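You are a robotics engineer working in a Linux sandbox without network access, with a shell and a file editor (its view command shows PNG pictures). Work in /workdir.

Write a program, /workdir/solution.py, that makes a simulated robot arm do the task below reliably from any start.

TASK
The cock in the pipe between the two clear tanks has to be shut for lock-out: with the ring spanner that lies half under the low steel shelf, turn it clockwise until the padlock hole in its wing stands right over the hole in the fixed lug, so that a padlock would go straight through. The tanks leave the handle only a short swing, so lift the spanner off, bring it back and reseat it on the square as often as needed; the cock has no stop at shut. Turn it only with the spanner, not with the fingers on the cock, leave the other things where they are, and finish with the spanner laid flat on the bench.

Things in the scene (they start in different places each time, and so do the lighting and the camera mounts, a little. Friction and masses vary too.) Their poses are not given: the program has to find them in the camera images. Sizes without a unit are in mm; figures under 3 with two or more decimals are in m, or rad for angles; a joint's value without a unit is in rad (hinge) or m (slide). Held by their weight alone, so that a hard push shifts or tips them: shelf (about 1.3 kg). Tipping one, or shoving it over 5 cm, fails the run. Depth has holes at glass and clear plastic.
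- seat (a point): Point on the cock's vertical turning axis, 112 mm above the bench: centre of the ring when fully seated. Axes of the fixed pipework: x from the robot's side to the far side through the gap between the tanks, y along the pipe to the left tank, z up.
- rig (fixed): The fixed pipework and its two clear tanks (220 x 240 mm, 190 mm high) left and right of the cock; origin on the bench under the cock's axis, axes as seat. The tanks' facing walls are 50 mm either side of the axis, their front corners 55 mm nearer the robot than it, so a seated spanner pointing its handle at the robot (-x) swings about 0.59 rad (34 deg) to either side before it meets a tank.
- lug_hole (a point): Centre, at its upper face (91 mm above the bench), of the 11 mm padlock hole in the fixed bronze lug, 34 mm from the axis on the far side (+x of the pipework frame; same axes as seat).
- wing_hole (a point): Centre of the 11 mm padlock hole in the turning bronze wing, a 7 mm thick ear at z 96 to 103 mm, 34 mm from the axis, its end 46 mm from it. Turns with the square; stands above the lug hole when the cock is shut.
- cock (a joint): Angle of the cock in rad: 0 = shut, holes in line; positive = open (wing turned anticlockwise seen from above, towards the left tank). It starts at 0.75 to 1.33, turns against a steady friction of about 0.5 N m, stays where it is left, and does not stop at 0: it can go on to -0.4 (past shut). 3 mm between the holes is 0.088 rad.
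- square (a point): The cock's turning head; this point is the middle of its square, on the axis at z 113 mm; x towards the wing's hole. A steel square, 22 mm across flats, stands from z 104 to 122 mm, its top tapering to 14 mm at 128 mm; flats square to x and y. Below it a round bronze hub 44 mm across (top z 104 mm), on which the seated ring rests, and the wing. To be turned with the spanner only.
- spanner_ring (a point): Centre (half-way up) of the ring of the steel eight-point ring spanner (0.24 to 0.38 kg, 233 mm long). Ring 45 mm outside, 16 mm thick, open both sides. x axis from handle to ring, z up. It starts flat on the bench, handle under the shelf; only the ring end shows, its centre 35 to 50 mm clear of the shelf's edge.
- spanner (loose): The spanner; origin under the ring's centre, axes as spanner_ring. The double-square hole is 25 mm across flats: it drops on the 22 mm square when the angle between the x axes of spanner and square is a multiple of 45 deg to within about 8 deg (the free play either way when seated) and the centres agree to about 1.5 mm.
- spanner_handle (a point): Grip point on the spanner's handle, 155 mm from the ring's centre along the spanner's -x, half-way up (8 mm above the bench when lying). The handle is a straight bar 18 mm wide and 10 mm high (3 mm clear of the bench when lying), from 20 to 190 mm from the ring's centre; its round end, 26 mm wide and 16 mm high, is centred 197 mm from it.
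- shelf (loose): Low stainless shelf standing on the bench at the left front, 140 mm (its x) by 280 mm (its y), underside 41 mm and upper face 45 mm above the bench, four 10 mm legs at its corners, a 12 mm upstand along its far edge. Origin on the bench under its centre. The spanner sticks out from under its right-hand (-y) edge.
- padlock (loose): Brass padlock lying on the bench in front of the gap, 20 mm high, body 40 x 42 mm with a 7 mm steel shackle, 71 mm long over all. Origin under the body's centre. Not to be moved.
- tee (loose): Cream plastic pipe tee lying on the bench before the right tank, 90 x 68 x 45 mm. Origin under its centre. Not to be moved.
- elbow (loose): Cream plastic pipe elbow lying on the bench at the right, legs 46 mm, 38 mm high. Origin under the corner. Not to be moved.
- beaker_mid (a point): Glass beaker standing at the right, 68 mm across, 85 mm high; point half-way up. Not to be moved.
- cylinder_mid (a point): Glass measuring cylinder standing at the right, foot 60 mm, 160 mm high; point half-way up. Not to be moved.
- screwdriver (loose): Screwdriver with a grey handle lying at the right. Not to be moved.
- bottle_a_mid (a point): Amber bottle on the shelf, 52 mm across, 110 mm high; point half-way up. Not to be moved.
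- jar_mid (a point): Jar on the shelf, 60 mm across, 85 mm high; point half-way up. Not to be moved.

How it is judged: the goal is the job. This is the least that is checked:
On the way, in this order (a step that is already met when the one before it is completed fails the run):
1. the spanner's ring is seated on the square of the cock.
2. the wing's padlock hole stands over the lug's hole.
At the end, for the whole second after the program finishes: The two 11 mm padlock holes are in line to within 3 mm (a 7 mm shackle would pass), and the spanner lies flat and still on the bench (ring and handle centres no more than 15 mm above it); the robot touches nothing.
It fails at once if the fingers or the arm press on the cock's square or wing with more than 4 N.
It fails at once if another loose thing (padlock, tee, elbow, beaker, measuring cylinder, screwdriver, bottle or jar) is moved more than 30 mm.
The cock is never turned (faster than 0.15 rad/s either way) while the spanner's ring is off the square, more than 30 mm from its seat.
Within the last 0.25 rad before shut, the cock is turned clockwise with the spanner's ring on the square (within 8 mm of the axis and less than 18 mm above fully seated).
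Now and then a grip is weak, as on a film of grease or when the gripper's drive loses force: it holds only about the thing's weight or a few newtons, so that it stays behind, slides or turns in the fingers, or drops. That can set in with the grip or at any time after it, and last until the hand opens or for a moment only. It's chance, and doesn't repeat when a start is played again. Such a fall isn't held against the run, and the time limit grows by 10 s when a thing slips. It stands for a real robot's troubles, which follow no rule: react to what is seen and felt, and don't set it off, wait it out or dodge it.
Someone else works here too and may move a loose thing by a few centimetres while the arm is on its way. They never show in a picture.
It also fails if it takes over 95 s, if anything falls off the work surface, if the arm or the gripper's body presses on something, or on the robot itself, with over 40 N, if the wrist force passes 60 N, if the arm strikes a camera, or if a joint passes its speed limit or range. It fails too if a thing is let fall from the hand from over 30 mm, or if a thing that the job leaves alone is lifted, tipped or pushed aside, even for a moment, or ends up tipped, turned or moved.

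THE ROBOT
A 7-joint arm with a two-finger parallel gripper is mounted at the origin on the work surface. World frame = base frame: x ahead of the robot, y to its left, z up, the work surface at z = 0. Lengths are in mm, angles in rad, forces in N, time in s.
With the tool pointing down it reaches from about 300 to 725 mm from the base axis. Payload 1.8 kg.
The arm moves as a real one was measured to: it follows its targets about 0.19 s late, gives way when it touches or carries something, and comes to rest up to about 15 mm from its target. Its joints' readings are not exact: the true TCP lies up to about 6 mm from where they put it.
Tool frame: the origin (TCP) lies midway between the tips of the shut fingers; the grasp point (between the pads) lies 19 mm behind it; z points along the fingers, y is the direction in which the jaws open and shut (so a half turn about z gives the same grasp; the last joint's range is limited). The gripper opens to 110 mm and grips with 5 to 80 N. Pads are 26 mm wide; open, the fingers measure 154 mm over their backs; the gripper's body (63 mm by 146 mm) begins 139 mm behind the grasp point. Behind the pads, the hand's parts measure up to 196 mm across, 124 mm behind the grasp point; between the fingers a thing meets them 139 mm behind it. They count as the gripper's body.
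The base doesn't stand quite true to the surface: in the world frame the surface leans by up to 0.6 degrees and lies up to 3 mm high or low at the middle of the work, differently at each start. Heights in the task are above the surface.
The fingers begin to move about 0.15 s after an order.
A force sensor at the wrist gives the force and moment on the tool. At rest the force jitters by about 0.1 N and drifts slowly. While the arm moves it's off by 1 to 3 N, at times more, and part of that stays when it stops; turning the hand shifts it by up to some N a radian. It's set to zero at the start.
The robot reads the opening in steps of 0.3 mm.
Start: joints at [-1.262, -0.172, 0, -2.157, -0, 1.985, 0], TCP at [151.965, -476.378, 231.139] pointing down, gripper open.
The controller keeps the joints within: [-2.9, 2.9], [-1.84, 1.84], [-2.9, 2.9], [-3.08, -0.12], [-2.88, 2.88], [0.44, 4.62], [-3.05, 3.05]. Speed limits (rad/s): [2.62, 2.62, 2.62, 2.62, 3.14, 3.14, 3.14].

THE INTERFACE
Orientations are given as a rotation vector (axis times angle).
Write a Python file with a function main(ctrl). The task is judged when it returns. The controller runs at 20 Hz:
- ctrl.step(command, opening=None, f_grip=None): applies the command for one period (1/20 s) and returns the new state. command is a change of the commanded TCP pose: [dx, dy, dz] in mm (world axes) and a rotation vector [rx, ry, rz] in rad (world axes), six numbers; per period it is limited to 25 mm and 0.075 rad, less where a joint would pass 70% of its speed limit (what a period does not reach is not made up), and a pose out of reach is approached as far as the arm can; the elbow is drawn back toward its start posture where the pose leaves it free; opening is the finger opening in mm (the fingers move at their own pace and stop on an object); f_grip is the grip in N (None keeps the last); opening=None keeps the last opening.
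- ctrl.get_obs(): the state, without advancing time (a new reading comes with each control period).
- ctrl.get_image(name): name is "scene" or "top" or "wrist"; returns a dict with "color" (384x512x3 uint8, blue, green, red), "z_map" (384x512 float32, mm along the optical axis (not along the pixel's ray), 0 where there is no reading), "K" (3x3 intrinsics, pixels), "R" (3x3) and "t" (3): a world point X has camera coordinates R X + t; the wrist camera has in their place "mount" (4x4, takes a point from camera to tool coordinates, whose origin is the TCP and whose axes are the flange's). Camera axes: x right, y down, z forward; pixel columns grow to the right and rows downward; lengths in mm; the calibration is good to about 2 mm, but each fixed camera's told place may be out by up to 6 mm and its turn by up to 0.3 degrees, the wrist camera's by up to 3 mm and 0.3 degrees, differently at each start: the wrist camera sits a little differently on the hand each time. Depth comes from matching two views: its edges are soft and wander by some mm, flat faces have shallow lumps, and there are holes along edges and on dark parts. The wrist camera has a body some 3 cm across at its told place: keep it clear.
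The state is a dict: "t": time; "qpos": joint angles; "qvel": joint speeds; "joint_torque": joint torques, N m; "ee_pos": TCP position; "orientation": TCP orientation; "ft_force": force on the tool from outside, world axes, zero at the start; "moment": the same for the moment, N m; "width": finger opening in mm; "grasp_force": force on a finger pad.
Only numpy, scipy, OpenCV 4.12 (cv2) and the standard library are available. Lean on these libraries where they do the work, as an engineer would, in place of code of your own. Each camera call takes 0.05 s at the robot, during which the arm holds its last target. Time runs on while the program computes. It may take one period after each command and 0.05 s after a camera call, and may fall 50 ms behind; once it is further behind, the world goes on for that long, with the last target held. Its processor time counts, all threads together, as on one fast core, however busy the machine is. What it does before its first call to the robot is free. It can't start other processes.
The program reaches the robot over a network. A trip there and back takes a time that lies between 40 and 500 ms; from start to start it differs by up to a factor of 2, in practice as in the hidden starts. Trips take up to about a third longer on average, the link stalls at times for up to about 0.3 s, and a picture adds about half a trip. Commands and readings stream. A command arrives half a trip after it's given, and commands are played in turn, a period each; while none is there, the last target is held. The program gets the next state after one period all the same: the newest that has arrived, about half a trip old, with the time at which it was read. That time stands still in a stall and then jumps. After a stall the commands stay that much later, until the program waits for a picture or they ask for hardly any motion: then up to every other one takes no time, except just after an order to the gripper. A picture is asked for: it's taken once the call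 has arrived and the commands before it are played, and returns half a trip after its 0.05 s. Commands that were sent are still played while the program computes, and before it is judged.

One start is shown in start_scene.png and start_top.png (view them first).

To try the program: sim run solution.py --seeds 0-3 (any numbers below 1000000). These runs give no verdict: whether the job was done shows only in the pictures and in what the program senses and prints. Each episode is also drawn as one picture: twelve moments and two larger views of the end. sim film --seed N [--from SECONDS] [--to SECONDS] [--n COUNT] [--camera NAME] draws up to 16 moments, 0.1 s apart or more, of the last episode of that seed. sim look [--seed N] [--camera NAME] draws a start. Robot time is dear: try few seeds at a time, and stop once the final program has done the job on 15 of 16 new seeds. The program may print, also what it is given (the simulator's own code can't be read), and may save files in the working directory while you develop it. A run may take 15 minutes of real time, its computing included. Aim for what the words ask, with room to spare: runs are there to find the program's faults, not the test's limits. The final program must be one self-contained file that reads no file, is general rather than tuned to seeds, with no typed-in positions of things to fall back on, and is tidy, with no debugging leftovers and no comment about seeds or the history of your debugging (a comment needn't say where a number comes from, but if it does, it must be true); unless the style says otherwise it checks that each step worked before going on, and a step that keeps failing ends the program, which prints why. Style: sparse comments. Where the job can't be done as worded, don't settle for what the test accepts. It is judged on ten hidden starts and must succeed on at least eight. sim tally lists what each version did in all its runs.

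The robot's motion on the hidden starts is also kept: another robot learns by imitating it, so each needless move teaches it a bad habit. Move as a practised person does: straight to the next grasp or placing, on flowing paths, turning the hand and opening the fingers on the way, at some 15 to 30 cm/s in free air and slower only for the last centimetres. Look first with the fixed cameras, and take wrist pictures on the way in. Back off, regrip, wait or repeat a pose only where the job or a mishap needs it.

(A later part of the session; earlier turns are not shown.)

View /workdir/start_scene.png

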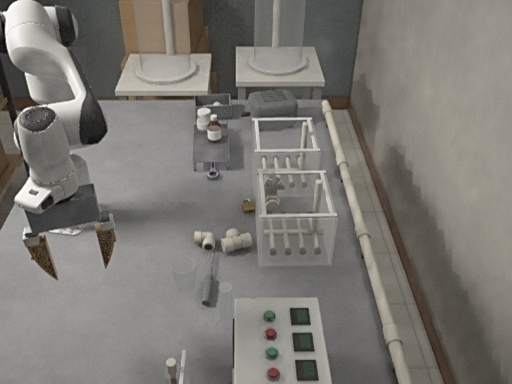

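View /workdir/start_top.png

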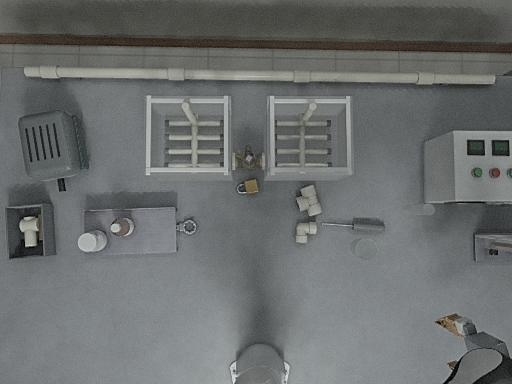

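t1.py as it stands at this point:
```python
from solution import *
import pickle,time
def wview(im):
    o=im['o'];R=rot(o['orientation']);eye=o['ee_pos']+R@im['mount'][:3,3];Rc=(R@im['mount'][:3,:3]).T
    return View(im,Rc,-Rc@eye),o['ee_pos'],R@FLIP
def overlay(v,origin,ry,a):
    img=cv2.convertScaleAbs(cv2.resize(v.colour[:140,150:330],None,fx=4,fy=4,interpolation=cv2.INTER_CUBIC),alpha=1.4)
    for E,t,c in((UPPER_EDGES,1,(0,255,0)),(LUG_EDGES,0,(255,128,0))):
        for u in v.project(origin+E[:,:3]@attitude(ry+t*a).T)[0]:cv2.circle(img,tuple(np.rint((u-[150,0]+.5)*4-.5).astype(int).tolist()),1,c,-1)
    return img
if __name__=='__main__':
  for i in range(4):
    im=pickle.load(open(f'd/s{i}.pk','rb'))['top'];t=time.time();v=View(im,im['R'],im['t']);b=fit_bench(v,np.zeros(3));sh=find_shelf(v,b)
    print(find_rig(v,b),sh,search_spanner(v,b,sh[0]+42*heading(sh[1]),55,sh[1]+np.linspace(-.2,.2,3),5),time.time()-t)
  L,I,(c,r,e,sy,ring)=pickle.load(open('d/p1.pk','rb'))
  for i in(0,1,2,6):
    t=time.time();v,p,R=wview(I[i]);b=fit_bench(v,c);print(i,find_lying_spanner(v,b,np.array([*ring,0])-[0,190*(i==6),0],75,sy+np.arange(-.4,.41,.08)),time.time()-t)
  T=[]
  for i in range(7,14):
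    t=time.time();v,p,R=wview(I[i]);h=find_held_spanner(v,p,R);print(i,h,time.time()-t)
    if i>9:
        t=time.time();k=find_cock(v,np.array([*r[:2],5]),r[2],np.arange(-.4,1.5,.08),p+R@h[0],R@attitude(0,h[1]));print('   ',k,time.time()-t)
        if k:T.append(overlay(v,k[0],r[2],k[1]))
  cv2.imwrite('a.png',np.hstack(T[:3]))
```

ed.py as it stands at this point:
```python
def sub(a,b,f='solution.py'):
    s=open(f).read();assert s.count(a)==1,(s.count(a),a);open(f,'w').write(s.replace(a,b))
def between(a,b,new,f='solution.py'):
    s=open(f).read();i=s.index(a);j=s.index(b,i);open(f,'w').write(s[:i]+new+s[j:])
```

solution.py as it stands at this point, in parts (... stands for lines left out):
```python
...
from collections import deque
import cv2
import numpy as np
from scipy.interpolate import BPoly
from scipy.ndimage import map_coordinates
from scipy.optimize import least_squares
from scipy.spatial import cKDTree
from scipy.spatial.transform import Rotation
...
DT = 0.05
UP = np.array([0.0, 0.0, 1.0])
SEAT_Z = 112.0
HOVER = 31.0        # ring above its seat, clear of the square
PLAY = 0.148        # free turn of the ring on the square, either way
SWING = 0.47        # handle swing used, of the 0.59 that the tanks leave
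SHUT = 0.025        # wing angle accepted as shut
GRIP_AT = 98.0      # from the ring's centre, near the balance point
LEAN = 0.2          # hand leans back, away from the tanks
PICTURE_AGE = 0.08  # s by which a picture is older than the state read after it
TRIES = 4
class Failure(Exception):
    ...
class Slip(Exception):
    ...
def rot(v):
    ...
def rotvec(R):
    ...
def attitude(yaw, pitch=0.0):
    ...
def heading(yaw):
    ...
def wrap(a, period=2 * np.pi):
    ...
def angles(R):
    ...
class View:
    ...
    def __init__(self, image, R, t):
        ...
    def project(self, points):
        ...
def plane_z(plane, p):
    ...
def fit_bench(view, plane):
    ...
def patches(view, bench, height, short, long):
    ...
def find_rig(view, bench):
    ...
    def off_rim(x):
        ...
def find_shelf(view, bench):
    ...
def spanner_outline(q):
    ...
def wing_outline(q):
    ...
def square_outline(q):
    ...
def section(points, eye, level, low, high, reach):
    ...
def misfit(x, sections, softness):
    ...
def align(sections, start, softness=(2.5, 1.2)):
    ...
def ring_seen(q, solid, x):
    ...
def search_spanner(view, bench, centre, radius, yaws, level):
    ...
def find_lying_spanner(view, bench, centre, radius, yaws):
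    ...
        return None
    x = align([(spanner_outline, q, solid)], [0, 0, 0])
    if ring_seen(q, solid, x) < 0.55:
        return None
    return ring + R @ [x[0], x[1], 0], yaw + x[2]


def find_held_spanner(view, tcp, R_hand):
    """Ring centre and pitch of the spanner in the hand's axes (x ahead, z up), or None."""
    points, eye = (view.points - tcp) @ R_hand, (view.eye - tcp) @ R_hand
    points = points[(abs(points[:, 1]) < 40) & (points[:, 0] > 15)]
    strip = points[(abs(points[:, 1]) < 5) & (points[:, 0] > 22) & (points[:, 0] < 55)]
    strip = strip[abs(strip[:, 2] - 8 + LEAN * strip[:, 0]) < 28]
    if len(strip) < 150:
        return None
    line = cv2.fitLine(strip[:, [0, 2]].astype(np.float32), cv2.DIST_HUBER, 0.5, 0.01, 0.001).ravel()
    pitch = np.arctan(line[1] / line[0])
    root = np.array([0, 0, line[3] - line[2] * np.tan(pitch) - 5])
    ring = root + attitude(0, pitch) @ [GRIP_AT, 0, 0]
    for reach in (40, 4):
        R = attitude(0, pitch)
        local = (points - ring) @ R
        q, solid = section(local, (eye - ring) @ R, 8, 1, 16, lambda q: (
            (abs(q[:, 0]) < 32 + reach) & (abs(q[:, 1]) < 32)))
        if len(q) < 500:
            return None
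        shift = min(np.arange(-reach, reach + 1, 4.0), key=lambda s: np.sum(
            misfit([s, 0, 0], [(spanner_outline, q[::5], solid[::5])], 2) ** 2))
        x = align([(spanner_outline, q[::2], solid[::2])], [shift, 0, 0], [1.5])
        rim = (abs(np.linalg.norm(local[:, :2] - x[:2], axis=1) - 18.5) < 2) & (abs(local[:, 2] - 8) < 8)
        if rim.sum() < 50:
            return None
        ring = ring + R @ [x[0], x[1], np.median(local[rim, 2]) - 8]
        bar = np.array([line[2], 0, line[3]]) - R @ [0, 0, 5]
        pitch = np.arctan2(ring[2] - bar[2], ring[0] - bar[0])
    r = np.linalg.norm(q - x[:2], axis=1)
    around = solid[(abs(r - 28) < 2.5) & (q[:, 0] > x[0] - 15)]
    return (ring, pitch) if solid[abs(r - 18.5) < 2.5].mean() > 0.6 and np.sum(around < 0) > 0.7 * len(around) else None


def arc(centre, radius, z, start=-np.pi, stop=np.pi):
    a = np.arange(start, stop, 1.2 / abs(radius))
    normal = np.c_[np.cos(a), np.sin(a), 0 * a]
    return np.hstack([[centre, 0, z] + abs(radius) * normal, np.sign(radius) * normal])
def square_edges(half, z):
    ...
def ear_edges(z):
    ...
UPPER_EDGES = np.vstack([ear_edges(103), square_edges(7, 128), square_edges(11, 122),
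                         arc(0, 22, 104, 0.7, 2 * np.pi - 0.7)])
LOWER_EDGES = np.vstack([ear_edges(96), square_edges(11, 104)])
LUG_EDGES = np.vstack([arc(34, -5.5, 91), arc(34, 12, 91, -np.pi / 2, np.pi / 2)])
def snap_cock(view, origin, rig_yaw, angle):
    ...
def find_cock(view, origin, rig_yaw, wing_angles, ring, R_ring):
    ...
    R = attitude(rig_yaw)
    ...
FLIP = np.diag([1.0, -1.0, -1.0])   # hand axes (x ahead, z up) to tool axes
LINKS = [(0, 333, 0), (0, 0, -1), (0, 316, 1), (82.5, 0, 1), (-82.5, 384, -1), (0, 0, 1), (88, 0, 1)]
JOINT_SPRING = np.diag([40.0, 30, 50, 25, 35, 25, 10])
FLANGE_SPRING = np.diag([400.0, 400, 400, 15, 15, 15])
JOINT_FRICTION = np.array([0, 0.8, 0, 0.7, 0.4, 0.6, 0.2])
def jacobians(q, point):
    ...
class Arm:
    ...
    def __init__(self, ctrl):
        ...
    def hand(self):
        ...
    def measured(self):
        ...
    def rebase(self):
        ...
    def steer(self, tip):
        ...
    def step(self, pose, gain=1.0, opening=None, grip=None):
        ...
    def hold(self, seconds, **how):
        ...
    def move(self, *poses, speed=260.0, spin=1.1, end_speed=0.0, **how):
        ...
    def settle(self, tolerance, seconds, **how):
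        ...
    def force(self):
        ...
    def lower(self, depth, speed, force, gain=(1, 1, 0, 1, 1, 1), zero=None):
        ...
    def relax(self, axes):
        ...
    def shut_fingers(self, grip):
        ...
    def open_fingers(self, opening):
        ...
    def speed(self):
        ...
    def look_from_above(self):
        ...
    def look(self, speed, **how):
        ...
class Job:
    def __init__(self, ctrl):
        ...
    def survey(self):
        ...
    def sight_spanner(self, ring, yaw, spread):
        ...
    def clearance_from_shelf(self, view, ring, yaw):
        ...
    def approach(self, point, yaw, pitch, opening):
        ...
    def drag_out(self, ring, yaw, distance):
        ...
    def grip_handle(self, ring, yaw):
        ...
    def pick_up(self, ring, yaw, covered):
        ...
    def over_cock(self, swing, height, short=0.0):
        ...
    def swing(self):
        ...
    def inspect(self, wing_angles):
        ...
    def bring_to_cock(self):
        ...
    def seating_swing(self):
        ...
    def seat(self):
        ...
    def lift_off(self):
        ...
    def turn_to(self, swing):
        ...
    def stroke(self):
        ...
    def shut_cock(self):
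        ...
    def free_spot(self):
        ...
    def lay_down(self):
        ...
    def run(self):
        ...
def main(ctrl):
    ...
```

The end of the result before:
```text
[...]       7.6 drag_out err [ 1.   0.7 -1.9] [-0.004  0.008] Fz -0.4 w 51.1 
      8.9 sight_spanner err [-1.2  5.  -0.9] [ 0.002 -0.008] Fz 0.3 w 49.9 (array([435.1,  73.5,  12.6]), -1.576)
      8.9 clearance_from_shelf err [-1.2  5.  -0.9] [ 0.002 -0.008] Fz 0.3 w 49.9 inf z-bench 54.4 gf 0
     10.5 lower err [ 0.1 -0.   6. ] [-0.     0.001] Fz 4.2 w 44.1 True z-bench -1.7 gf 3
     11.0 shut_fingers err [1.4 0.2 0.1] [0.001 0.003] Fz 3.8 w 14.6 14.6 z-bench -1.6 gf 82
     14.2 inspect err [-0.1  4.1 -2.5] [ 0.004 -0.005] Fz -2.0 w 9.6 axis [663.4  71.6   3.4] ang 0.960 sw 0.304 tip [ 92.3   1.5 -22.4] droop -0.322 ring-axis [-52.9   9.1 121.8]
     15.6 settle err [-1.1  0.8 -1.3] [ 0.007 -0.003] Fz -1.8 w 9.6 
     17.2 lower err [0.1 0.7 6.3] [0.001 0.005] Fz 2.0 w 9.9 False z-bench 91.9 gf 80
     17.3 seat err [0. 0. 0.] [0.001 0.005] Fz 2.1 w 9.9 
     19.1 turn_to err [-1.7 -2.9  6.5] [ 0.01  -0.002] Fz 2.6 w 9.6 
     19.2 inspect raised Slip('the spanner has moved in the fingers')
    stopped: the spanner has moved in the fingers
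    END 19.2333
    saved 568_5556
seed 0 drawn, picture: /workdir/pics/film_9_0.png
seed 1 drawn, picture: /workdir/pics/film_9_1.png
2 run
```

```bash
cd /workdir; python3 plot.py 349_5602; cp a.png c.png; python3 plot.py 568_5556; python3 -c "
import cv2,numpy as np
cv2.imwrite('a.png',np.vstack([cv2.imread('c.png'),cv2.imread('a.png')]))"
```

View /workdir/a.png

View /workdir/b.png

```text
4.42 4.25 bench 6.1 v [ 12.  15.   3. -19. -29.  28.] z prev 55.0 52.7 None
9.18 9.02 bench 2.8 v [ 15. -28. -27. -39.  28. -43.] z prev 66.7 61.7 None
14.36 14.17 bench 5.1 v [ 0. -7.  5. -0. -8. -1.] z prev 139.8 139.8 (array([ 94.49996535,  -1.27064267, -14.29505555]), np.float64(-0.249724496570378))
20.07 19.89 bench 5.1 v [  1.   2.   0.   2.  -3. -16.] z prev 102.7 102.6 None
4.28 4.17 bench 4.7 v [ 11.  22.   8.   2. -30.  23.] z prev 46.5 45.7 None
8.9 8.78 bench 1.8 v [ 13. -22. -29. -36.  36. -36.] z prev 63.1 59.0 None
14.16 14.04 bench 4.7 v [ 2.  0.  4.  3. -9.  3.] z prev 129.7 129.4 (array([ 92.28452621,   1.53147385, -22.43171351]), np.float64(-0.3219638790047453))
19.23 19.11 bench 4.2 v [  2.   4.   0.   6.  -6. -23.] z prev 103.5 103.3 None
```

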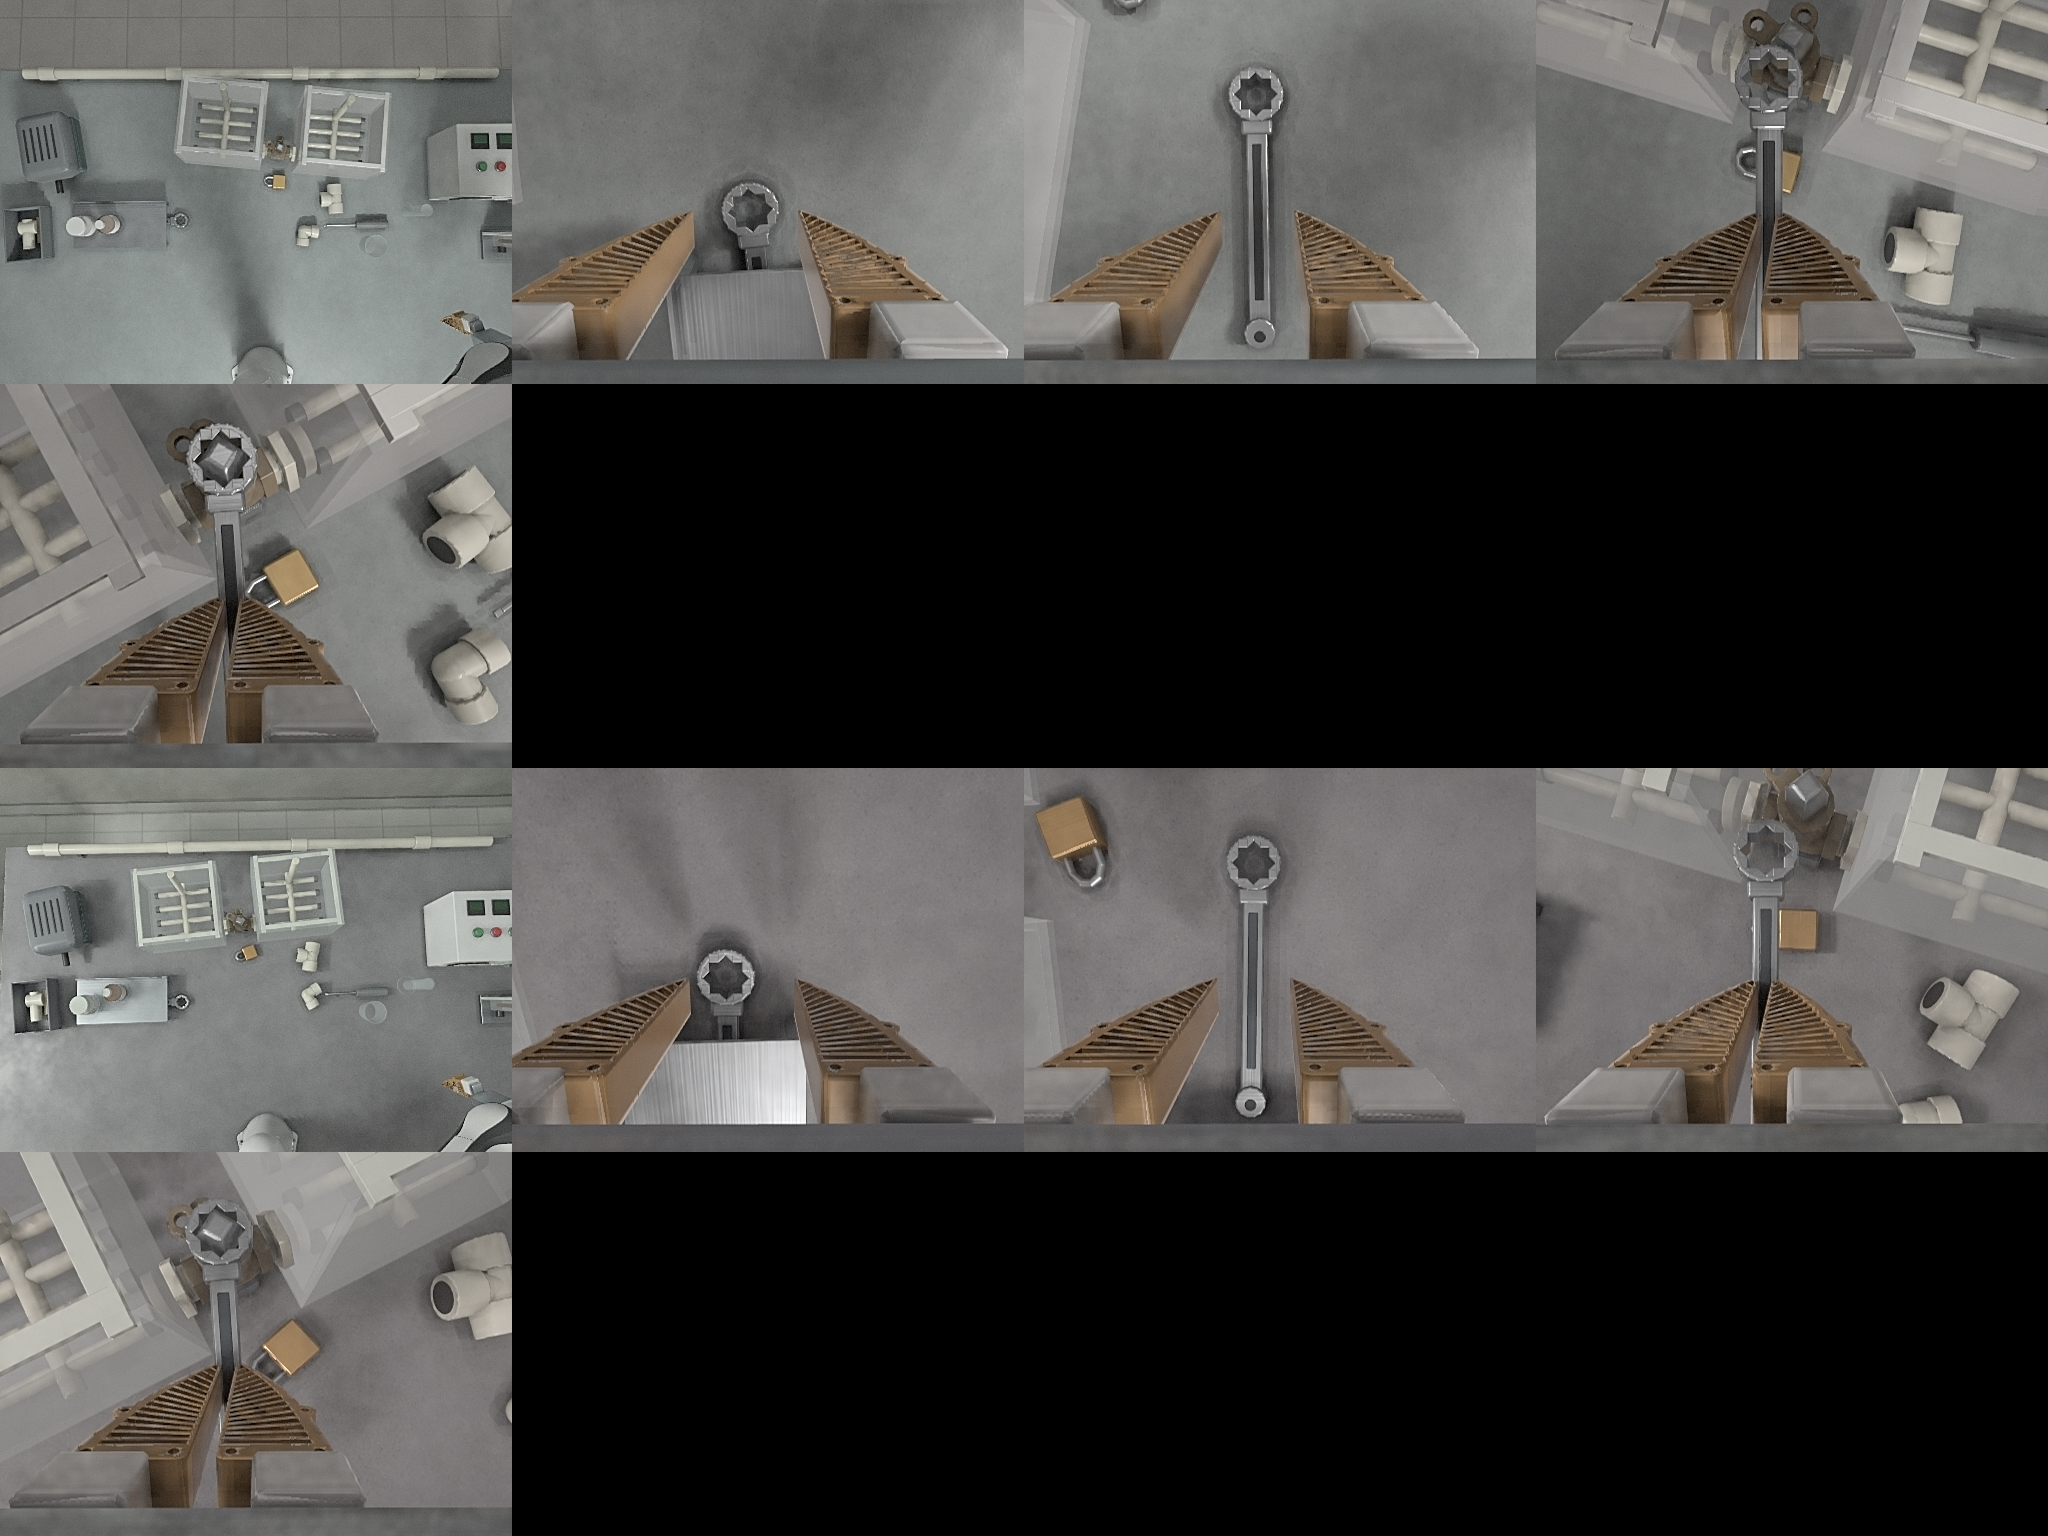

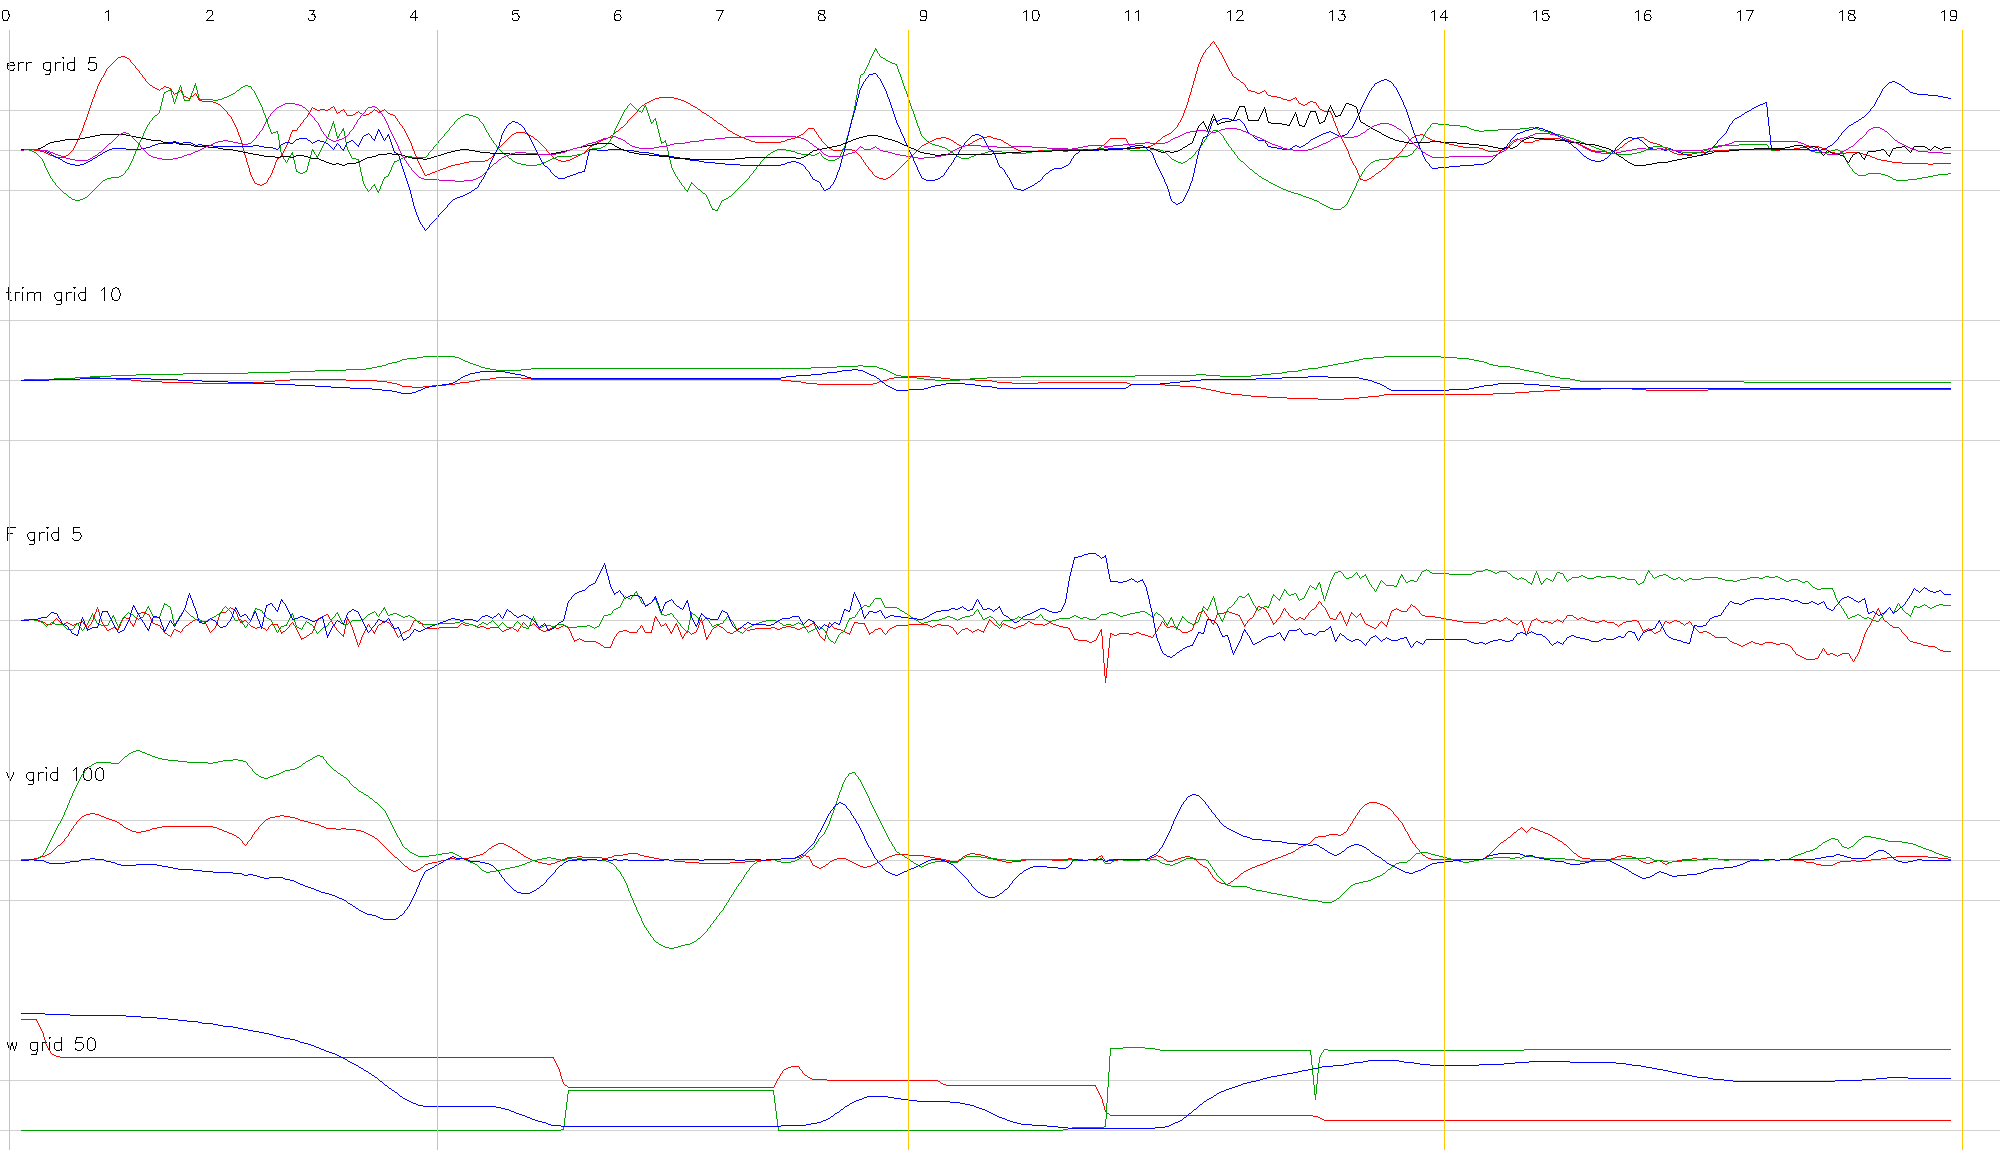

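```bash
cd /workdir; cat solution.py > p2.py; cat >> p2.py <<'E'
def main(ctrl):
    j=Job(ctrl);a=j.arm;ring,yaw=j.survey()
    j.approach(ring,yaw,0,72);v,(ring,yaw)=j.sight_spanner(ring,yaw,.4);ring=j.drag_out(ring,yaw,200)
    j.approach(ring-98*heading(yaw),yaw,.2,50);v,(ring,yaw)=j.sight_spanner(ring,yaw,.4)
    for pitch in(.2,.1,0):
      for f,d,dy in((40,98,.02),(60,92,-.02),(80,98,.02),(80,92,-.02),(60,104,0)):
        p=ring-d*heading(yaw);g=np.array([*p[:2],plane_z(j.bench,p)+9,yaw+dy,pitch])
        a.move(g,speed=150,opening=36);a.hold(.2);a.lower(20,25,2);a.relax([2]);z=a.measured()[2]-plane_z(j.bench,p)
        w=a.shut_fingers(f);a.relax([0,1]);base=a.pose.copy();a.hold(.1,gain=0)
        a.move(base+[0,0,12,0,0]);a.hold(.3);w2=a.obs['width'];m0=a.obs['moment'].copy();f0=a.obs['ft_force'].copy();M=[]
        for i in range(16):
            a.step(a.pose+[0,0,0,0,-.016],gain=0);M.append(a.force()-f0[2])
        a.hold(.2,gain=0)
        print(f'pitch {pitch} f {f} d {d} z {z:.1f} w {w:.1f} {w2:.1f} {a.obs["width"]:.1f} Fmax {max(M):.1f} F {a.force()-f0[2]:.1f}')
        a.move(base+[0,0,2,0,0],gain=0);a.hold(.2,gain=0);a.open_fingers(36);a.move(base+[0,0,12,0,0]);v,r=j.sight_spanner(ring,yaw,.1)
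        if r:ring,yaw=r
E
sim run p2.py --seeds 1
cat > t2.py <<'E'
from t1 import *
import solution
for tag in('349_5602','568_5556'):
    L,I=pickle.load(open(f'd/r_{tag}.pk','rb'));v,p,R=wview(I[4]);P=(v.grid-p)@R@attitude(0,-.2)
    h=cv2.applyColorMap(np.clip((P[...,2]+15)/50*255,0,255).astype('u1'),cv2.COLORMAP_TURBO);h[~v.valid]=0
    cv2.imwrite(tag+'.png',np.hstack([cv2.resize(x[:230,150:310],None,fx=3,fy=3,interpolation=0) for x in(h,v.colour)]))
cv2.imwrite('a.png',np.hstack([cv2.imread(t+'.png') for t in('349_5602','568_5556')]))
E
python3 t2.py
```

View /workdir/a.png

```text
seed 1: ran (85.69 s, 1.36 s of it while the program computed)
  peaks (forces smoothed over 0.04 s; joint_speed as a share of its limit): {'wrist_N': 7.67, 'joint_speed': 0.43}
  printed:
    pitch 0.2 f 40 d 98 z -2.0 w 15.5 15.5 15.5 Fmax 3.3 F 3.4
    pitch 0.2 f 60 d 92 z -1.1 w 15.2 15.2 15.2 Fmax 2.9 F 3.1
    pitch 0.2 f 80 d 98 z -1.2 w 14.6 14.6 14.6 Fmax 4.1 F 4.3
    pitch 0.2 f 80 d 92 z -1.2 w 14.6 14.6 14.6 Fmax 4.6 F 4.5
    pitch 0.2 f 60 d 104 z -0.9 w 15.2 13.7 13.7 Fmax 0.4 F -0.6
    pitch 0.1 f 40 d 98 z -2.6 w 13.4 13.4 13.4 Fmax 2.1 F 2.3
    pitch 0.1 f 60 d 92 z -3.1 w 11.7 11.7 11.7 Fmax 1.4 F 2.3
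    pitch 0.1 f 80 d 98 z -2.8 w 9.9 9.9 9.9 Fmax 1.4 F 2.5
    pitch 0.1 f 80 d 92 z -2.7 w 9.9 9.9 9.9 Fmax 1.2 F 2.0
    pitch 0.1 f 60 d 104 z -2.6 w 11.7 11.7 11.7 Fmax 1.3 F 2.5
    pitch 0 f 40 d 98 z -3.3 w 13.4 13.4 13.4 Fmax 1.4 F 2.0
    pitch 0 f 60 d 92 z -3.4 w 11.7 11.7 11.7 Fmax 0.8 F 1.3
    pitch 0 f 80 d 98 z -3.5 w 9.9 9.9 9.9 Fmax 0.6 F 2.0
    pitch 0 f 80 d 92 z -3.1 w 9.9 9.9 9.9 Fmax 1.6 F 2.0
    pitch 0 f 60 d 104 z -3.4 w 11.7 11.7 11.7 Fmax 1.4 F 2.1
seed 1 drawn, picture: /workdir/pics/film_10_1.png
1 run
```

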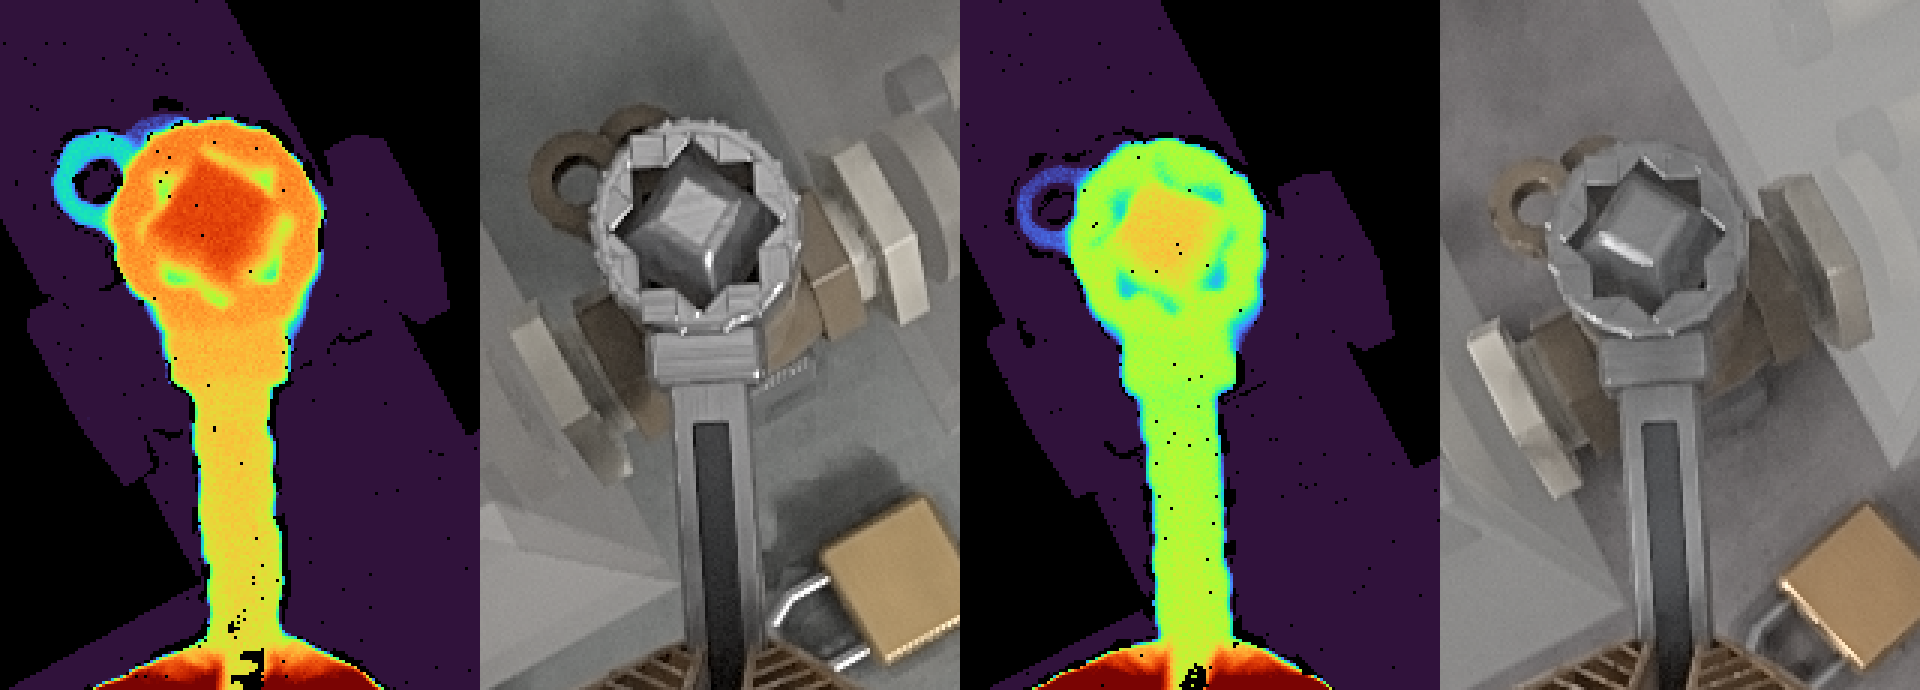

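```bash
cd /workdir; cat > e2.py <<'E'
from ed import *
between('def find_held_spanner','def arc(','''def find_held_spanner(view, tcp, R_hand):
    """Ring centre and pitch of the spanner in the hand's axes (x ahead, z up), or None."""
    points, eye = (view.points - tcp) @ R_hand, (view.eye - tcp) @ R_hand
    points = points[(abs(points[:, 1]) < 45) & (points[:, 0] > 15)]
    strip = points[(abs(points[:, 1]) < 4) & (points[:, 0] > 20) & (points[:, 0] < 50)]
    strip = strip[abs(strip[:, 2] - 10 + LEAN * strip[:, 0]) < 28]
    if len(strip) < 150:
        return None
    line = cv2.fitLine(strip[:, [0, 2]].astype(np.float32), cv2.DIST_HUBER, 0.5, 0.01, 0.001).ravel()
    pitch = np.arctan(line[1] / line[0])
    bar = np.array([line[2], 0, line[3] - 5])
    ring = bar + attitude(0, pitch) @ [GRIP_AT - bar[0], 0, 0]
    for reach in (32, 4):
        R = attitude(0, pitch)
        local = (points - ring) @ R
        q, solid = section(local, (eye - ring) @ R, 8, 1, 13, lambda q: (abs(q) < [32 + reach, 36]).all(1))
        if len(q) < 500:
            return None
        starts = [(s, 0, 0) for s in np.arange(-reach, reach + 1, 4.0)]
        start = min(starts, key=lambda x: np.sum(misfit(x, [(spanner_outline, q[::5], solid[::5])], 2) ** 2))
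        outside = np.linalg.norm(q - start[:2], axis=1) > 17
        x = align([(spanner_outline, q[outside][::2], solid[outside][::2])], start, [1.5])
        rim = (abs(np.linalg.norm(local[:, :2] - x[:2], axis=1) - 19) < 2) & (abs(local[:, 2] - 8) < 10)
        if rim.sum() < 100:
            return None
        ring = ring + R @ [x[0], x[1], np.median(local[rim, 2]) - 8]
        pitch = np.arctan2(ring[2] - bar[2], ring[0] - bar[0])
    error = np.mean(misfit(x, [(spanner_outline, q[outside], solid[outside])], 1.5) ** 2)
    return (ring, pitch) if error < 0.6 else None


''')
E
python3 e2.py; cat > t2.py <<'E'
from t1 import *
import solution
T=[]
for tag in('349_5602','568_5556'):
    L,I=pickle.load(open(f'd/r_{tag}.pk','rb'))
    ax,ry,a=I[3]['fit']
    for i in(3,4):
        v,p,R=wview(I[i]);h=find_held_spanner(v,p,R);t=time.time();k=find_cock(v,ax,ry,np.arange(-.4,1.5,.15),p+R@h[0],R@attitude(0,h[1]));print(h,k,p+R@h[0],angles(R)[0]-ry,time.time()-t)
        T.append(overlay(v,k[0],ry,k[1]))
cv2.imwrite('a.png',np.vstack([np.hstack(T[:2]),np.hstack(T[2:])]))
Dq=np.diag([4,6,5,5,3,2,1.]);Dx=np.diag([37,37,37,2,2,2.])
for tag in('349_5602','568_5556'):
  L,I=pickle.load(open(f'd/r_{tag}.pk','rb'));F=np.array([l[0]['ft_force'] for l in L])
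  for lag in(1,2,3,4):
    E=[];V=[]
    for k in range(6,len(L)):
        o=L[k][0];p,R=L[k-lag][6];J,Jf=jacobians(o['qpos'],o['ee_pos']);e=np.r_[(p-o['ee_pos'])/1000,rotvec(R@FLIP@rot(o['orientation']).T)]
        if (o['ee_pos'][2]<12) or o['t']>16.3 or np.abs(o['qvel']).max()>.3:continue
        E.append((JOINT_SPRING+Jf.T@FLANGE_SPRING@Jf)@np.linalg.pinv(J)@e-(Dq+Jf.T@Dx@Jf)@o['qvel']-J[2]*L[k][7]);V.append(o['qvel'])
    E=np.array(E);V=np.array(V);s=''
    for j in(1,3,4,5,6):
        m=abs(V[:,j])>.008;A=np.c_[np.sign(V[m,j]),np.ones(m.sum())];c=np.linalg.lstsq(A,E[m,j],rcond=None)[0];s+=f' j{j+1} {c.round(2)} {(A@c-E[m,j]).std():.2f}'
    print(lag,s)
E
python3 t2.py
```

View /workdir/a.png

```text
(array([ 94.90556942,  -1.26869038, -14.34826833]), np.float64(-0.2503768454699938)) (array([670.40088959, -55.13156565,   6.13669872]), np.float64(1.2342021887574937)) [630.34085723 -48.19800438 144.91856641] 0.31288258416863146 0.18097972869873047
(array([96.03014871,  4.93174333, -6.15660311]), np.float64(-0.17051071856397396)) (array([671.29829253, -51.13728878,   5.48418501]), np.float64(0.5281265746116168)) [670.43986472 -50.95610619 119.94809879] -0.4879347613655106 0.1879582405090332
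(array([ 92.8206805 ,   2.29258863, -22.59495617]), np.float64(-0.32664966187881106)) (array([662.40942912,  72.42020194,   4.56810627]), np.float64(0.9440194364685874)) [610.74626008  81.68205495 125.14283672] 0.30384841235747106 0.18128228187561035
Traceback (most recent call last):
  File "/workdir/t2.py", line 8, in <module>
    v,p,R=wview(I[i]);h=find_held_spanner(v,p,R);t=time.time();k=find_cock(v,ax,ry,np.arange(-.4,1.5,.15),p+R@h[0],R@attitude(0,h[1]));print(h,k,p+R@h[0],angles(R)[0]-ry,time.time()-t)
                                                                                                              ~^^^
TypeError: 'NoneType' object is not subscriptable
```

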